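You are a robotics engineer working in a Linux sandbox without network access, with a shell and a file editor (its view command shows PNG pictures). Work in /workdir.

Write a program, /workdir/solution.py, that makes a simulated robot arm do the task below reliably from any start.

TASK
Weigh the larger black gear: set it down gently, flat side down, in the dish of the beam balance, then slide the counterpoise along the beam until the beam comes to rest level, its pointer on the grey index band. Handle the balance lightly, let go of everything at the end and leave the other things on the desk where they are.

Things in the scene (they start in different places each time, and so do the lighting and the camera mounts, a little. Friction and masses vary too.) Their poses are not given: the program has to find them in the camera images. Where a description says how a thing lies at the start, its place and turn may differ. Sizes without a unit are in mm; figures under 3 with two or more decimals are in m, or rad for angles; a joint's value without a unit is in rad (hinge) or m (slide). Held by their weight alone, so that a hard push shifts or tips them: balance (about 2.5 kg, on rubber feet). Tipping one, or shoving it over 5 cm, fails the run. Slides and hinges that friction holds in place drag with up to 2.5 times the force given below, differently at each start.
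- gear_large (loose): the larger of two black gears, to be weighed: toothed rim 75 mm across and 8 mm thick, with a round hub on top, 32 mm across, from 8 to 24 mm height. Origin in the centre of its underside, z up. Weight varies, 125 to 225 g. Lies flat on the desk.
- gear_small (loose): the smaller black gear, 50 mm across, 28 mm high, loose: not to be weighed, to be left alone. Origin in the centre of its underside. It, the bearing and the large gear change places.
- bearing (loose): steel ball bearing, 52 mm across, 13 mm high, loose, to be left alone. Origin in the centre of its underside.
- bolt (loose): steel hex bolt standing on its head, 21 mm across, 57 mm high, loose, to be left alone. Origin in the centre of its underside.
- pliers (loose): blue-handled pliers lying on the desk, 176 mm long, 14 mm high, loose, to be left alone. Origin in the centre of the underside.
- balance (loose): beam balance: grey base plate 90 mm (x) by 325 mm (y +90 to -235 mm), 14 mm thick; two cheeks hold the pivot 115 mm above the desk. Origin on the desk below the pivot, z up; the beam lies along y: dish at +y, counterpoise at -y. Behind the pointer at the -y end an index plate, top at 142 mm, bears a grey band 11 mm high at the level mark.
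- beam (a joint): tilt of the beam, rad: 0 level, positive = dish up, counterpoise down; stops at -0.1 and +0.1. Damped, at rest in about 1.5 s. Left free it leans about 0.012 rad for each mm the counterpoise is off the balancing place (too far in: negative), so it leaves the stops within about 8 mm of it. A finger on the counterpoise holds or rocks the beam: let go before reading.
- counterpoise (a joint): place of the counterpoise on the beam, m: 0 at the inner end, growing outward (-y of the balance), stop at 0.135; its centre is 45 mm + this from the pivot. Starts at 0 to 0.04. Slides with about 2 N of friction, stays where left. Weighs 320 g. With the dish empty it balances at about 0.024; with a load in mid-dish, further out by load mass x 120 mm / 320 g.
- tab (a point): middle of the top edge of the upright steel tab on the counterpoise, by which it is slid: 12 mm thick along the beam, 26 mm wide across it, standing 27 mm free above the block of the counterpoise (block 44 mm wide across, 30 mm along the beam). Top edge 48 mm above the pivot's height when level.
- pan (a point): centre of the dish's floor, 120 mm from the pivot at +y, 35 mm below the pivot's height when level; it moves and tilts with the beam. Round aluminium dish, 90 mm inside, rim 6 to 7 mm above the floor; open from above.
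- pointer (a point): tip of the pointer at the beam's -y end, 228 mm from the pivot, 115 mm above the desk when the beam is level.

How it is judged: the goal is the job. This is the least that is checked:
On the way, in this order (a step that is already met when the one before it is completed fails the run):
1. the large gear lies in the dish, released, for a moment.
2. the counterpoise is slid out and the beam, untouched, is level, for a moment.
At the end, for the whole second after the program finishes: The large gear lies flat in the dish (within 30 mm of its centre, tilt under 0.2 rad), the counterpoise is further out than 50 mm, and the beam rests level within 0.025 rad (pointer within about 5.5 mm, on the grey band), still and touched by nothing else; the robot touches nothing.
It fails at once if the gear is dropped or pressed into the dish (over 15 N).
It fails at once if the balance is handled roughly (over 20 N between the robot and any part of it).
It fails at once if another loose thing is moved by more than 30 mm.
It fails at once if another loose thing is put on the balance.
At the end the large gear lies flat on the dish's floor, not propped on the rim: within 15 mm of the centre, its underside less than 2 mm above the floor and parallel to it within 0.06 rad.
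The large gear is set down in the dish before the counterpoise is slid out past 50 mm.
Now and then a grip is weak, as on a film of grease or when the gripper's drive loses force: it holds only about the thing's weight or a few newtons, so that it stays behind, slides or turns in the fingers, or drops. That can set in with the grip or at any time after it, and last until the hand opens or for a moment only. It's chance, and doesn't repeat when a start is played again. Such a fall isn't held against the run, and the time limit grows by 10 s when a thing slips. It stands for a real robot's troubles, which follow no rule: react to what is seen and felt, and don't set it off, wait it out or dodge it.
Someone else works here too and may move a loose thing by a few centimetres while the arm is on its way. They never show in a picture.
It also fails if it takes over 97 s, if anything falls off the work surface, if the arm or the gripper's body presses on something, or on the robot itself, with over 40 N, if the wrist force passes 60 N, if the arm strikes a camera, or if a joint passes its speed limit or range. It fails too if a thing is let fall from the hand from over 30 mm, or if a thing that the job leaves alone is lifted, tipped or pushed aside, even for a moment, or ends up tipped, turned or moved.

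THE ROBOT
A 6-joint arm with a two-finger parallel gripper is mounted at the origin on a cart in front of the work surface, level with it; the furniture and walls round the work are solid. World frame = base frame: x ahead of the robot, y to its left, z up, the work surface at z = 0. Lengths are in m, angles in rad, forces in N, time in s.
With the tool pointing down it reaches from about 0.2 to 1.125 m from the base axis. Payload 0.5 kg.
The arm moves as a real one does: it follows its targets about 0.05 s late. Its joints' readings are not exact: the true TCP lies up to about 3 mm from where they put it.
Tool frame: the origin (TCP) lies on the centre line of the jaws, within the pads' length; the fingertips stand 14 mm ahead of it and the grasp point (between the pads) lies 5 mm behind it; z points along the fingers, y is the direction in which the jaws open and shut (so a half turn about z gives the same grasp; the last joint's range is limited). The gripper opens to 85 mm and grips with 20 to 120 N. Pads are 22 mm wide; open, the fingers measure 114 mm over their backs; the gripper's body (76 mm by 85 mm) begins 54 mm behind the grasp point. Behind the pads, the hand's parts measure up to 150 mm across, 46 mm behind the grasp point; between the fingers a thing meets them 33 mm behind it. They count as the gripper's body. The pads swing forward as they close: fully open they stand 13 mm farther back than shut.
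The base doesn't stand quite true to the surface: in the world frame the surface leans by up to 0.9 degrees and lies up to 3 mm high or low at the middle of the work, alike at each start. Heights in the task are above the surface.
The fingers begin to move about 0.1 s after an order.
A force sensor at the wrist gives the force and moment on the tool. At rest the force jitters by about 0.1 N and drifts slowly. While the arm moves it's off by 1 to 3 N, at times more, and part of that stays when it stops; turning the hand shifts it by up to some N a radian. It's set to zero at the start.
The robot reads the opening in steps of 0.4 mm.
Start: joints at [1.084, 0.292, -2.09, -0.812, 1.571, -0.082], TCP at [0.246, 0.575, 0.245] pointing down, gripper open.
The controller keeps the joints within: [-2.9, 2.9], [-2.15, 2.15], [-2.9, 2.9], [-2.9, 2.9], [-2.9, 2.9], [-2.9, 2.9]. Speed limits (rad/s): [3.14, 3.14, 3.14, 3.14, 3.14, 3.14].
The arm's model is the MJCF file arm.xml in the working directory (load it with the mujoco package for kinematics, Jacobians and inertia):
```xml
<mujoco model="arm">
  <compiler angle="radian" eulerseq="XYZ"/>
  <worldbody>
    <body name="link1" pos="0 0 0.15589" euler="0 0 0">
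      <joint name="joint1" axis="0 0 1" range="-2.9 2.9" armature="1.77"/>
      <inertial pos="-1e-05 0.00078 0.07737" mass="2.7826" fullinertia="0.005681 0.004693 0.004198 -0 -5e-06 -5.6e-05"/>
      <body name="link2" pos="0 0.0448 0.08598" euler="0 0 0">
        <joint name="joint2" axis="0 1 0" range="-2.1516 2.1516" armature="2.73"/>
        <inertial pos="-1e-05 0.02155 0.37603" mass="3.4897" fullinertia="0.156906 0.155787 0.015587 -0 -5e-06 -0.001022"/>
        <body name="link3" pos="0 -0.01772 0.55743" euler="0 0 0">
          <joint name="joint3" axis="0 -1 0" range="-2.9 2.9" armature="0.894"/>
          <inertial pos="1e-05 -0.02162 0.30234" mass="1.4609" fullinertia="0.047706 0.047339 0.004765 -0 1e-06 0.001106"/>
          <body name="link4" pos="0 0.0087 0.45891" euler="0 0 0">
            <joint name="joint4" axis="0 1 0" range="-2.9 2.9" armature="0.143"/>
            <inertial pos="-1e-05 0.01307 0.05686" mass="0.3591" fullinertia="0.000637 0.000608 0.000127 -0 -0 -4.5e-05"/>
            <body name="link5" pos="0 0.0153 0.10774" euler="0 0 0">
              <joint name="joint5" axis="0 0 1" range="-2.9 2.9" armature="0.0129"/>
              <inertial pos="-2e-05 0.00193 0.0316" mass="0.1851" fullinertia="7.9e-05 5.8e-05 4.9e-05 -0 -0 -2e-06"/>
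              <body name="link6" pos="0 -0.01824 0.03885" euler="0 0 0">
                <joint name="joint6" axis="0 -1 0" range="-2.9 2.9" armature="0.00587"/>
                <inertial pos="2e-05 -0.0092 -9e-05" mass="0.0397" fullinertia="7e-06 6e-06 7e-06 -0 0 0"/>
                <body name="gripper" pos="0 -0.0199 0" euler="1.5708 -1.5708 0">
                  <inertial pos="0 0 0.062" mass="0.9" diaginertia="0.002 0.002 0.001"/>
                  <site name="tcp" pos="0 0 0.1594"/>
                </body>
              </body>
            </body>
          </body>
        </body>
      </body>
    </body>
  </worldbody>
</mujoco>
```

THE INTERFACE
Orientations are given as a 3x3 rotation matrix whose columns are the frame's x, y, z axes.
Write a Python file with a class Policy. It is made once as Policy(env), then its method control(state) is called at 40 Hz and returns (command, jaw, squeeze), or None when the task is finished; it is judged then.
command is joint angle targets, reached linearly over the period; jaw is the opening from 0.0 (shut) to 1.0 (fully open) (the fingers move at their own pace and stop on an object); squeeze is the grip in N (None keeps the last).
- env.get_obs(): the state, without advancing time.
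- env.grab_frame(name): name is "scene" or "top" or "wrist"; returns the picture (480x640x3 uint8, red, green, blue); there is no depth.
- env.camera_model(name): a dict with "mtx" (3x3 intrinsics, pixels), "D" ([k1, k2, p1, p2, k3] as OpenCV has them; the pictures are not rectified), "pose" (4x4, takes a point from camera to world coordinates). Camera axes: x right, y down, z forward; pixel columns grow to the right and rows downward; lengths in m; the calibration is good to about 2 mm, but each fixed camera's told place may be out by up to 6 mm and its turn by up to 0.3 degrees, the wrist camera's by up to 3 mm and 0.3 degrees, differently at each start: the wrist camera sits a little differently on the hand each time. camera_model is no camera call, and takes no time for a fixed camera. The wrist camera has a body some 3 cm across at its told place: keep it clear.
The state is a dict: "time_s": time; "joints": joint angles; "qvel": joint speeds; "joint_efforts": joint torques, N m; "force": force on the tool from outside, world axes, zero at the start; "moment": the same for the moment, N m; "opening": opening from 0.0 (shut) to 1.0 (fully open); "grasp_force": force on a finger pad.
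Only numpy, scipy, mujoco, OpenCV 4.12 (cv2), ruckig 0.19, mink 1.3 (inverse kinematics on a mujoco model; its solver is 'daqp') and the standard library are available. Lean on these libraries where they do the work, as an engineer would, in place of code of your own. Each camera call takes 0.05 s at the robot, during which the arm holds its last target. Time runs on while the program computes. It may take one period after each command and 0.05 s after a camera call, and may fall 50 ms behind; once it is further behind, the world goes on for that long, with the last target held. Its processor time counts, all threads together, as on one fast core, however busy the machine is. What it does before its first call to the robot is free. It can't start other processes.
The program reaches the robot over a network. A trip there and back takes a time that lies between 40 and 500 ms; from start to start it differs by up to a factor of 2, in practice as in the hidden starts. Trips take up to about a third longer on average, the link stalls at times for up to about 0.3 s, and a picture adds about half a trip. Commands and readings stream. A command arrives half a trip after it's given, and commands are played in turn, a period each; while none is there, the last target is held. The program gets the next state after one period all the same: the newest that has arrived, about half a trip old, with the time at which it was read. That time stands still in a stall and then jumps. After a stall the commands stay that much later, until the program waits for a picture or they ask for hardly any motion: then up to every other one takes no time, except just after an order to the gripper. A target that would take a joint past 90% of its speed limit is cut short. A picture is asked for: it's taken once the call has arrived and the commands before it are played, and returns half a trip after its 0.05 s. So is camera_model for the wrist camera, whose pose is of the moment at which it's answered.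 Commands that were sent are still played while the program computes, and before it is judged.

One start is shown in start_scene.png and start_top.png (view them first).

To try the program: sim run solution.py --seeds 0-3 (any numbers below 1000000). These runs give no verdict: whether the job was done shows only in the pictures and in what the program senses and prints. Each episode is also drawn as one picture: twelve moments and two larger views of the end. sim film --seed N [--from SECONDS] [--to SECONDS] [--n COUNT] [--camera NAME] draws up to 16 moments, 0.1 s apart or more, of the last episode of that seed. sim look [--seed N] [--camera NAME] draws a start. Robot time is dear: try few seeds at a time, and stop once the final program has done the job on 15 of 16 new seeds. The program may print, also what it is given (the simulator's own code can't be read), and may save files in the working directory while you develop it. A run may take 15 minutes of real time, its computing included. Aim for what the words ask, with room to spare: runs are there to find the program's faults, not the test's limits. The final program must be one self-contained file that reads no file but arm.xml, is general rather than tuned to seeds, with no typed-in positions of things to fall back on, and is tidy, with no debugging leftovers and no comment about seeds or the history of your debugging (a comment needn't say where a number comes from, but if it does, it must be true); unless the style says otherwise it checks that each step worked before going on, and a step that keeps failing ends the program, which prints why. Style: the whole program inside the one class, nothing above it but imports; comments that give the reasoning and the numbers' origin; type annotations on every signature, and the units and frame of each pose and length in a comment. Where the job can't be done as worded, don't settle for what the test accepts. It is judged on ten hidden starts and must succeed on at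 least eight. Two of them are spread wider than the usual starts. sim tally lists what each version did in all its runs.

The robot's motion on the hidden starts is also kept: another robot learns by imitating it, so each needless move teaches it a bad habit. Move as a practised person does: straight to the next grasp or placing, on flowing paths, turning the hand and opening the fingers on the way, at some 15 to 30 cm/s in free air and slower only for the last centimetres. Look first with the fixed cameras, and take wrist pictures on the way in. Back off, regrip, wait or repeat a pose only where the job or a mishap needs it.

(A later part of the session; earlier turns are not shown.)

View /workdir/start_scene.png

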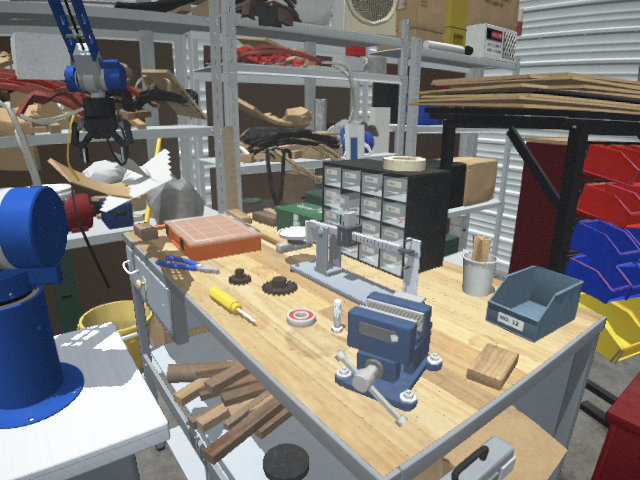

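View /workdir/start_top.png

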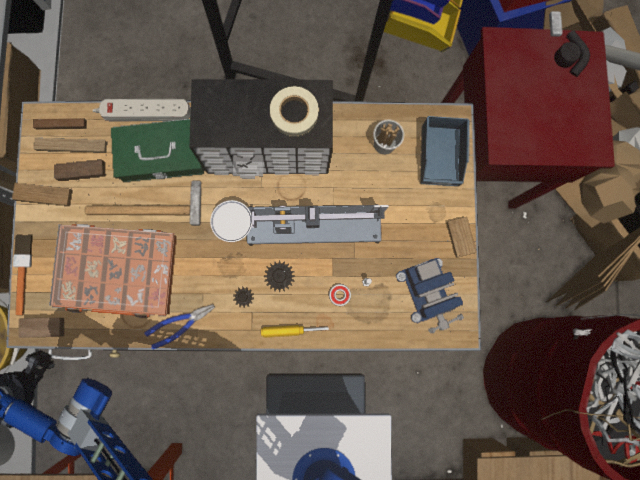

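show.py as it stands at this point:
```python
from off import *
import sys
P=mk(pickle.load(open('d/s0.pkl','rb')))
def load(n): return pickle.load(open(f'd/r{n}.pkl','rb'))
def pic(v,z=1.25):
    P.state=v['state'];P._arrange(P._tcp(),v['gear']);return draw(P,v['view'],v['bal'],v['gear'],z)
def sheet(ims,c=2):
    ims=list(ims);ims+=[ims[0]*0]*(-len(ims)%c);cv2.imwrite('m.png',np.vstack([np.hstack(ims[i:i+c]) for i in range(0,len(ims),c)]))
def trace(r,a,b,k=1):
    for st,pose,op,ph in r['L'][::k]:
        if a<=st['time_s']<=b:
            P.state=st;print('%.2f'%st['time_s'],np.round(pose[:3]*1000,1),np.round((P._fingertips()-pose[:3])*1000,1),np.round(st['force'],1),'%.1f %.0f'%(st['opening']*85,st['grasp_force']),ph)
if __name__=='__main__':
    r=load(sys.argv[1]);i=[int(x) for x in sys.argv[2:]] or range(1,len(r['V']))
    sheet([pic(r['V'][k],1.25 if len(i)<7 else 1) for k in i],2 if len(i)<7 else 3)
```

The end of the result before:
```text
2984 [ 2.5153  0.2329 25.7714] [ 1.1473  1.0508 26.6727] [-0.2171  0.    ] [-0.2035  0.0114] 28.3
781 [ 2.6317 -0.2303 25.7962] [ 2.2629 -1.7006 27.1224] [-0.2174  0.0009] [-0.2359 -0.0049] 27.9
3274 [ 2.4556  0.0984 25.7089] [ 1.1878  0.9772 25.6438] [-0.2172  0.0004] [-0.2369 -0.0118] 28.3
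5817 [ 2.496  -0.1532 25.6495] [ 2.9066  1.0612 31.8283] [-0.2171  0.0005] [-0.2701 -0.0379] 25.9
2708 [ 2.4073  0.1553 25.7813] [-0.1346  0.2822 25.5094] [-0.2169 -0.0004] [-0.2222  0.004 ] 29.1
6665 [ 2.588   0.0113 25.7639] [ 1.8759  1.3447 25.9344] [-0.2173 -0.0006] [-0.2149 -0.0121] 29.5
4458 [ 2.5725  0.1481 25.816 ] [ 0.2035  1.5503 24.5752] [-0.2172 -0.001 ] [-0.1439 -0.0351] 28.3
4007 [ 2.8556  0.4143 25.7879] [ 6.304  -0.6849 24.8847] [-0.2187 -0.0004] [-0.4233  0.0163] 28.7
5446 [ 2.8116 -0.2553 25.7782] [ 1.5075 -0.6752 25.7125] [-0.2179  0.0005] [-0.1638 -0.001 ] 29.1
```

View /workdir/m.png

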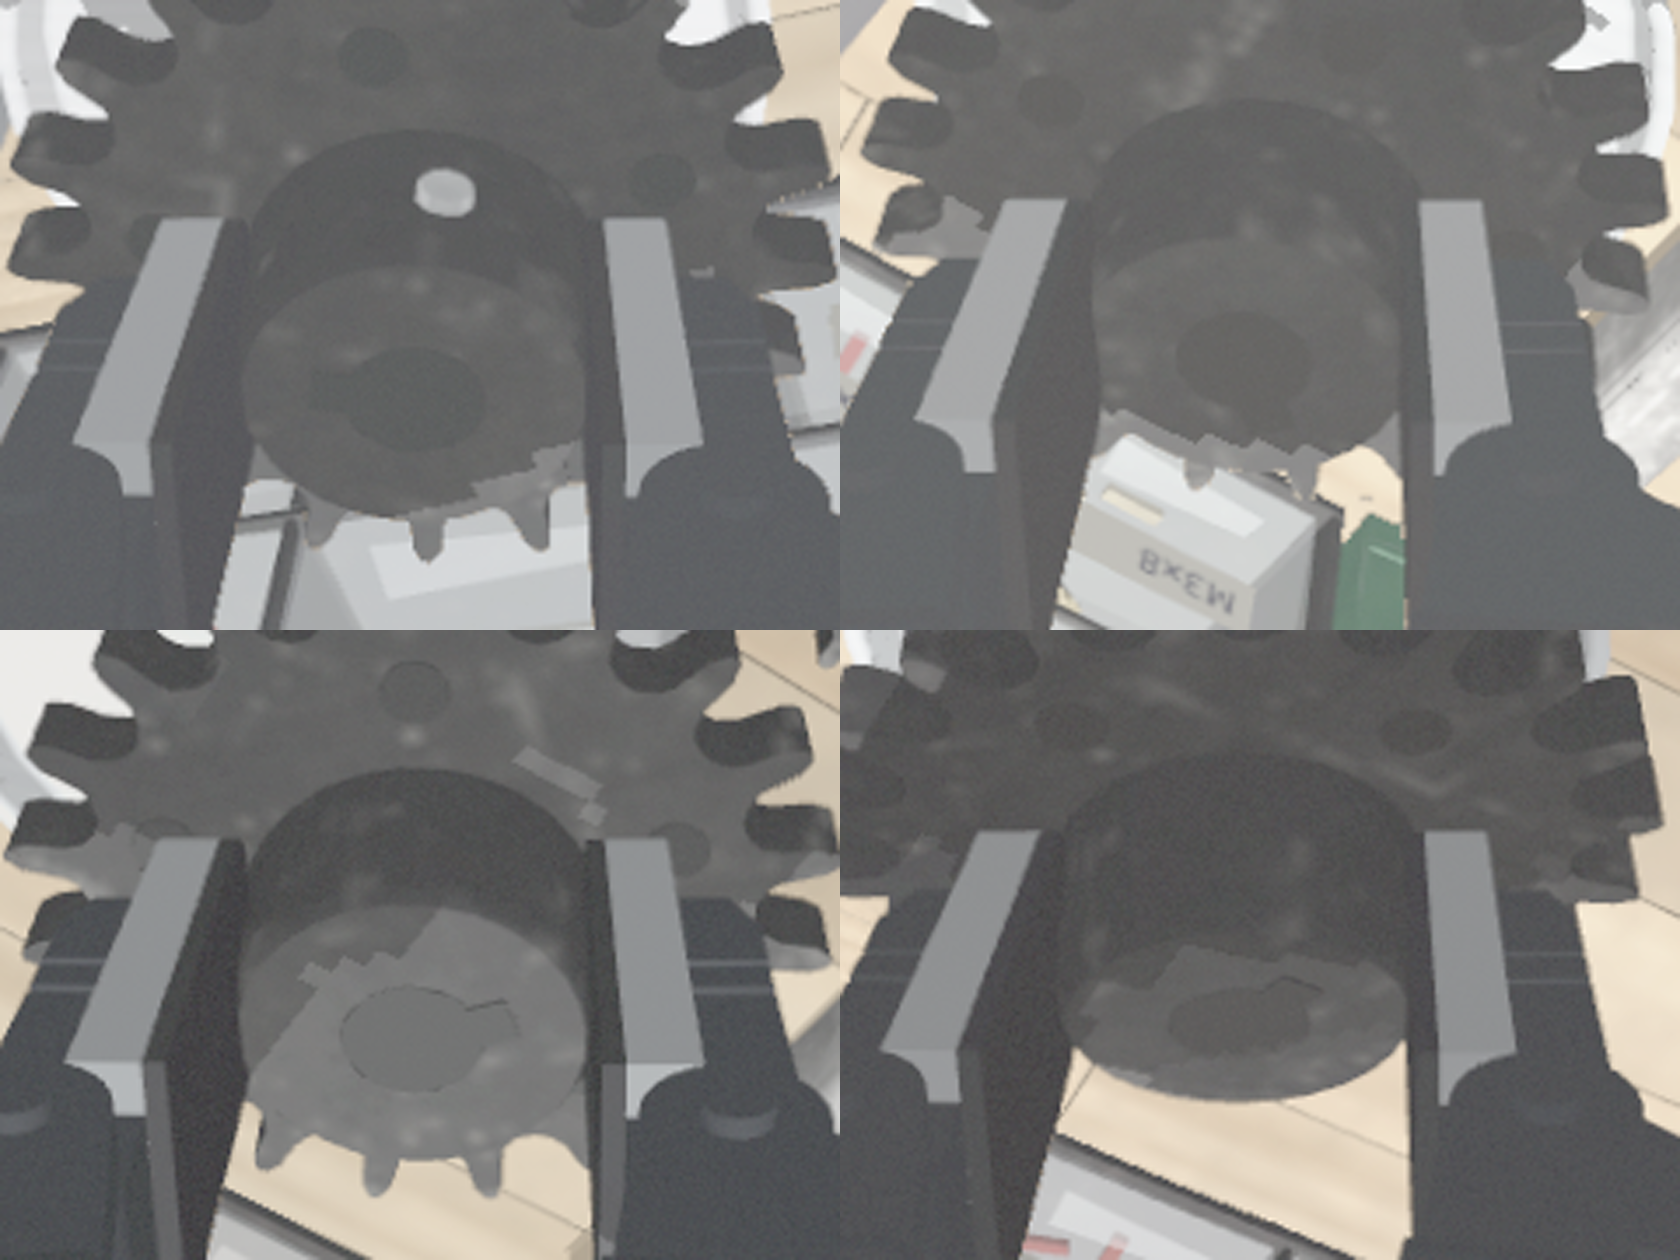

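```bash
cd /workdir; python3 -c "
from show import *
for n,a,b in ((4458,15.8,17.7),(6665,16.5,18.3),(6665,20.3,22.1)):
    r=load(n);P.balance=r['V'][5]['bal'];B=np.linalg.inv(P._body('balance',P.balance))
    print(n)
    for st,pose,op,ph in r['L'][::2]:
        if a<=st['time_s']<=b:
            P.state=st;print('%.2f'%st['time_s'],np.round((B@[*pose[:3],1])[:3]*1000,1),np.round((B@[*P._fingertips(),1])[:3]*1000,1),np.round(B[:3,:3]@st['force'],1),'%.1f %.1f'%(st['opening']*85,st['grasp_force']))
"
```

```text
4458
15.93 [   1.1 -125.7  158.1] [   1.1 -125.5  158.2] [-0.8 -0.6  0.1] 48.2 0.0
15.97 [   1.1 -126.2  157.6] [   1.1 -125.5  158.2] [-0.9 -0.5  0.3] 48.2 0.0
16.02 [   1.1 -127.4  156.2] [   1.1 -125.5  158.2] [-0.9 -0.5  0.2] 48.2 0.0
16.07 [   1.1 -129.3  154.1] [   1.1 -125.5  158.2] [-0.9 -0.6  0.2] 48.2 0.0
16.12 [   1.1 -131.3  151.7] [   1.3 -125.6  158.4] [-1.2 -0.5  0.5] 48.2 0.0
16.18 [   1.1 -133.2  149.6] [   1.8 -125.8  158.9] [-1.3 -0.8  0.1] 48.2 0.0
16.22 [   1.1 -134.5  148.1] [   2.4 -126.2  159.5] [-1.1 -0.4  1.4] 48.2 0.0
16.27 [   1.1 -135.   147.5] [   2.7 -127.7  158.5] [-0.6 -0.8 -0. ] 48.2 0.0
16.32 [   1.1 -135.2  147.3] [   2.6 -129.9  155.7] [-1.2 -1.3 -0.9] 48.2 0.0
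16.38 [   1.1 -135.5  147.3] [   2.3 -131.7  153.1] [-0.9 -0.7 -0.4] 48.2 0.0
16.43 [   1.1 -135.8  147.3] [   2.  -132.8  151.1] [-0.2 -0.4 -0.8] 48.2 0.0
16.48 [   1.1 -136.1  147.3] [   1.8 -133.5  149.9] [-0.5 -0.5 -0.1] 48.2 0.0
16.52 [   1.1 -136.4  147.3] [   1.5 -134.1  149.2] [-0.7 -0.5  0.2] 48.2 0.0
16.57 [   1.1 -136.7  147.3] [   1.3 -134.6  148.6] [-0.4 -0.2 -0.3] 48.2 0.0
16.62 [   1.1 -137.   147.3] [   1.1 -135.2  148.3] [-0.7 -1.  -0.4] 48.2 0.0
16.68 [   1.1 -137.3  147.3] [   0.9 -135.7  147.9] [-0.5 -0.3 -0.1] 48.2 0.0
16.73 [   1.1 -137.6  147.3] [   0.7 -136.1  147.6] [-0.8 -0.8 -0.1] 48.2 0.0
16.77 [   1.1 -137.9  147.3] [   0.6 -136.5  147.4] [-0.8 -0.8 -0.2] 48.2 0.0
16.82 [   1.1 -138.2  147.3] [   0.4 -136.9  147.2] [-0.9 -0.3  0. ] 48.2 0.0
16.88 [   1.1 -138.5  147.3] [   0.3 -137.2  147.1] [-0.8 -0.1  0.2] 48.2 0.0
16.93 [   1.1 -138.8  147.3] [   0.3 -137.5  147. ] [-0.9 -0.6  0.2] 48.2 0.0
16.98 [   1.  -139.1  147.3] [   0.2 -137.8  146.9] [-1.2 -0.6 -0. ] 48.2 0.0
17.02 [   1.  -139.4  147.4] [   0.1 -138.1  146.8] [-1.2 -0.9 -0.3] 48.2 0.0
17.05 [   1.  -139.7  147.4] [   0.  -138.3  146.8] [-1.1 -0.7 -0.1] 48.2 0.0
17.05 [   1.  -139.8  147.4] [   0.  -138.3  146.8] [-1.1 -0.7 -0.1] 48.2 0.0
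17.05 [   1.  -139.8  147.4] [   0.  -138.3  146.8] [-1.1 -0.7 -0.1] 48.2 0.0
17.23 [   1.  -140.   147.4] [  -0.2 -138.9  146.7] [-1.  -0.3 -0. ] 48.2 0.0
17.27 [   1.  -140.3  147.4] [  -0.2 -138.9  146.7] [-0.9 -0.2 -0. ] 48.2 0.0
17.32 [   1.  -140.6  147.4] [  -0.1 -138.9  146.7] [-1.3 -0.  -0.3] 48.2 0.0
17.38 [   1.  -140.9  147.4] [   0.1 -139.2  146.8] [-1.1  0.1 -0.1] 48.2 0.0
17.43 [   1.  -141.2  147.4] [   0.5 -139.6  147.1] [-0.9 -0.1 -0.1] 48.2 0.0
17.48 [   1.  -141.5  147.4] [   0.7 -139.8  147.2] [-0.8 -0.1 -0.3] 48.2 0.0
17.52 [   1.  -141.6  147.4] [   0.7 -140.2  147.3] [-0.6 -0.4 -0.2] 48.2 0.0
17.57 [   1.  -141.3  147.4] [   0.8 -140.3  147.3] [-0.9  0.3 -0.5] 48.2 0.4
17.62 [   1.  -140.   147.5] [   0.7 -140.4  147.2] [-0.9  1.2 -1. ] 48.2 0.7
17.67 [   1.  -137.5  148.1] [   0.7 -140.4  147.2] [-0.8  1.8 -1.2] 48.2 1.0
6665
16.57 [  -0.6 -152.6  160.7] [  -0.6 -152.5  160.7] [-0.4 -0.8 -0.1] 48.2 0.0
16.62 [  -0.6 -152.1  160.2] [  -0.6 -152.5  160.7] [-0.4 -0.9 -0. ] 48.2 0.0
16.68 [  -0.5 -150.6  158.9] [  -0.5 -152.5  160.7] [-0.5 -0.9 -0.1] 48.2 0.0
16.73 [  -0.4 -148.1  156.6] [  -0.5 -152.5  160.8] [-0.4 -1.3 -0.2] 48.2 0.0
16.77 [  -0.3 -145.   153.8] [  -0.2 -151.9  161. ] [-0.9 -1.5  0.6] 48.2 0.0
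16.82 [  -0.2 -141.7  150.8] [   0.1 -150.   161.3] [-1.  -1.8  0. ] 48.2 0.0
16.88 [  -0.1 -138.6  148. ] [   0.6 -147.2  160.8] [-0.5 -1.2  0.5] 48.2 0.0
16.92 [  -0.  -136.4  146. ] [   0.8 -144.4  158.9] [-0.1 -1.9  0.3] 48.2 0.0
16.98 [   0.  -135.1  144.9] [   0.6 -140.3  154.8] [ 0.8 -0.8  1.2] 48.2 0.0
17.02 [   0.  -134.6  144.4] [   0.4 -137.2  151.1] [-0.4  0.   1.5] 48.2 0.0
17.07 [   0.1 -134.5  144.3] [   0.1 -134.9  148.1] [ 0.3 -0.8 -0.3] 48.2 0.0
17.12 [   0.1 -134.2  144.3] [  -0.  -133.8  146.3] [ 0.1 -1.4  0. ] 48.2 0.0
17.18 [   0.1 -133.9  144.3] [   0.  -133.6  145.4] [ 0.4 -1.  -0.1] 48.2 0.0
17.22 [   0.1 -133.6  144.3] [   0.  -133.6  145.1] [ 0.1 -0.9 -0.3] 48.2 0.0
17.27 [   0.1 -133.3  144.3] [   0.  -133.7  144.8] [ 0.1 -0.8  0.1] 48.2 0.0
17.32 [   0.1 -133.   144.3] [   0.  -133.7  144.8] [-0.2 -0.8  0.1] 48.2 0.0
17.38 [   0.1 -132.7  144.3] [   0.1 -133.6  144.7] [-0.1 -0.7  0.2] 48.2 0.0
17.43 [   0.1 -132.4  144.3] [   0.2 -133.3  144.7] [-0.3 -0.8 -0. ] 48.2 0.0
17.48 [   0.1 -132.1  144.3] [   0.3 -133.   144.7] [-0.2 -0.8 -0.4] 48.2 0.0
17.52 [   0.  -131.8  144.3] [   0.4 -132.7  144.7] [-0.3 -1.1 -0.1] 48.2 0.0
17.57 [   0.  -131.5  144.3] [   0.5 -132.5  144.7] [-0.5 -1.1 -0.2] 48.2 0.0
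17.62 [   0.  -131.2  144.3] [   0.4 -132.1  144.6] [-0.4 -1.  -0.2] 48.2 0.0
17.68 [   0.  -130.9  144.3] [   0.2 -131.7  144.4] [-0.6 -1.  -0.7] 48.2 0.0
17.72 [   0.  -130.6  144.3] [   0.1 -131.6  144.3] [ 0.3 -1.9 -0.4] 48.2 0.4
17.77 [   0.  -130.3  144.3] [   0.1 -131.5  144.4] [-0.3 -2.3 -0.2] 48.2 0.7
17.82 [   0.  -130.   144.3] [   0.1 -131.5  144.4] [-0.3 -2.9 -0. ] 48.2 1.0
17.88 [   0.  -129.7  144.3] [   0.1 -131.5  144.4] [-0.4 -3.7  0. ] 48.2 1.2
17.92 [   0.  -129.4  144.3] [   0.1 -131.3  144.4] [ 0.  -3.7  0. ] 48.2 1.2
17.98 [   0.  -129.1  144.3] [   0.1 -130.9  144.3] [ 0.2 -3.5  0. ] 48.2 1.2
18.02 [   0.  -128.8  144.3] [   0.1 -130.5  144.3] [ 0.4 -3.2  0.6] 48.2 1.2
18.07 [   0.  -128.5  144.3] [   0.1 -130.1  144.2] [ 0.3 -3.7  0.2] 48.2 1.2
18.12 [   0.  -128.4  144.4] [   0.1 -129.7  144.1] [ 0.2 -3.6  0.4] 48.2 1.2
18.18 [   0.1 -128.7  144.4] [   0.1 -129.3  144.1] [-0.1 -3.4  0.7] 48.2 1.2
18.23 [   0.1 -130.   144.5] [   0.1 -128.8  144. ] [-0.2 -3.4  0.6] 48.2 1.2
18.27 [   0.1 -132.6  145.3] [   0.1 -128.7  144. ] [ 0.1 -3.2  0.4] 48.2 1.1
6665
20.38 [   0.4 -150.4  158.6] [   0.5 -150.4  158.8] [-0.4 -0.6  0.1] 48.2 0.0
20.43 [   0.4 -150.8  158. ] [   0.5 -150.4  158.7] [-0.4 -0.8  0.1] 48.2 0.0
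20.48 [   0.3 -152.   156.6] [   0.5 -150.4  158.8] [-0.3 -0.7  0. ] 48.2 0.0
20.52 [   0.3 -153.8  154.5] [   0.5 -150.4  158.8] [-0.2 -0.3  0.1] 48.2 0.0
20.57 [   0.2 -155.8  152.3] [   0.3 -150.9  158.8] [-0.  -0.4  0.5] 48.2 0.0
20.62 [   0.2 -157.5  150.3] [  -0.  -152.4  158.8] [-0.8 -0.1 -0.5] 48.2 0.0
20.68 [   0.1 -158.5  149.1] [   0.4 -154.6  158.7] [-0.8 -1.7 -0. ] 48.2 0.0
20.73 [   0.1 -159.   148.6] [   0.7 -156.8  157.1] [-0.3 -2.3  0.1] 48.2 0.0
20.77 [   0.1 -159.1  148.4] [   0.5 -158.5  154.8] [-0.2 -1.4 -1.2] 48.2 0.0
20.82 [   0.1 -159.4  148.4] [   0.3 -159.4  152.8] [-0.8 -1.6 -1.1] 48.2 0.0
20.88 [   0.1 -159.7  148.4] [   0.2 -159.7  151.5] [ 0.1 -1.5 -0.1] 48.2 0.0
20.93 [   0.1 -160.   148.5] [   0.1 -159.8  150.7] [-0.1 -1.3  0.1] 48.2 0.0
20.98 [   0.1 -160.3  148.5] [   0.  -159.9  150.1] [-0.3 -1.1  0.2] 48.2 0.0
21.02 [   0.1 -160.6  148.5] [  -0.1 -160.   149.6] [-0.4 -1.   0.6] 48.2 0.0
21.07 [   0.1 -160.9  148.5] [  -0.2 -160.2  149.2] [-0.3 -1.1 -0.1] 48.2 0.0
21.12 [   0.1 -161.2  148.5] [  -0.  -160.6  149.1] [ 0.3 -1.2  0.2] 48.2 0.0
21.18 [   0.1 -161.5  148.5] [   0.2 -160.9  149. ] [ 0.3 -1.2  0.6] 48.2 0.0
21.23 [   0.1 -161.8  148.5] [   0.3 -161.1  148.9] [ 0.3 -1.1  0.2] 48.2 0.0
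21.27 [   0.1 -162.1  148.5] [   0.3 -161.4  148.8] [ 0.3 -0.9  0.4] 48.2 0.0
21.32 [   0.1 -162.4  148.5] [   0.3 -161.7  148.7] [ 0.8 -0.9  0.3] 48.2 0.0
21.38 [   0.1 -162.7  148.5] [   0.3 -162.   148.7] [ 0.3 -0.6  0.4] 48.2 0.0
21.43 [   0.1 -163.   148.5] [   0.3 -162.3  148.7] [ 0.2 -1.1  0.1] 48.2 0.0
21.48 [   0.1 -163.3  148.5] [   0.3 -162.6  148.7] [ 0.2 -0.9  0.1] 48.2 0.0
21.52 [   0.1 -163.6  148.5] [   0.3 -163.   148.7] [ 0.1 -1.  -0.2] 48.2 0.0
21.57 [   0.1 -163.9  148.5] [   0.3 -163.2  148.7] [-0.2 -0.4  0.2] 48.2 0.2
21.62 [   0.1 -164.2  148.5] [   0.4 -163.3  148.7] [-0.2  0.1 -0.3] 48.2 0.5
21.68 [   0.1 -164.5  148.5] [   0.3 -163.3  148.6] [ 0.4  0.7 -0.5] 48.2 0.8
21.73 [   0.1 -164.8  148.5] [   0.3 -163.3  148.6] [ 0.8  1.1 -0.8] 48.2 1.0
21.77 [   0.1 -165.1  148.6] [   0.3 -163.4  148.5] [ 0.9  1.7 -0.8] 48.2 1.2
21.82 [   0.1 -165.4  148.6] [   0.3 -163.6  148.5] [ 0.8  1.8 -0.8] 48.2 1.2
21.87 [   0.1 -165.7  148.6] [   0.3 -163.9  148.4] [ 0.8  1.7 -1.1] 48.2 1.2
21.93 [   0.1 -166.   148.6] [   0.3 -164.4  148.5] [ 0.4  1.7 -0.8] 48.2 1.2
21.98 [   0.1 -165.9  148.6] [   0.3 -164.7  148.5] [ 0.3  1.6 -1. ] 48.2 1.2
22.02 [   0.1 -165.2  148.6] [   0.3 -165.2  148.6] [ 0.4  1.4 -0.8] 48.2 1.2
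22.07 [   0.1 -163.3  148.9] [   0.3 -165.5  148.6] [ 0.6  1.3 -1. ] 48.2 1.2
```

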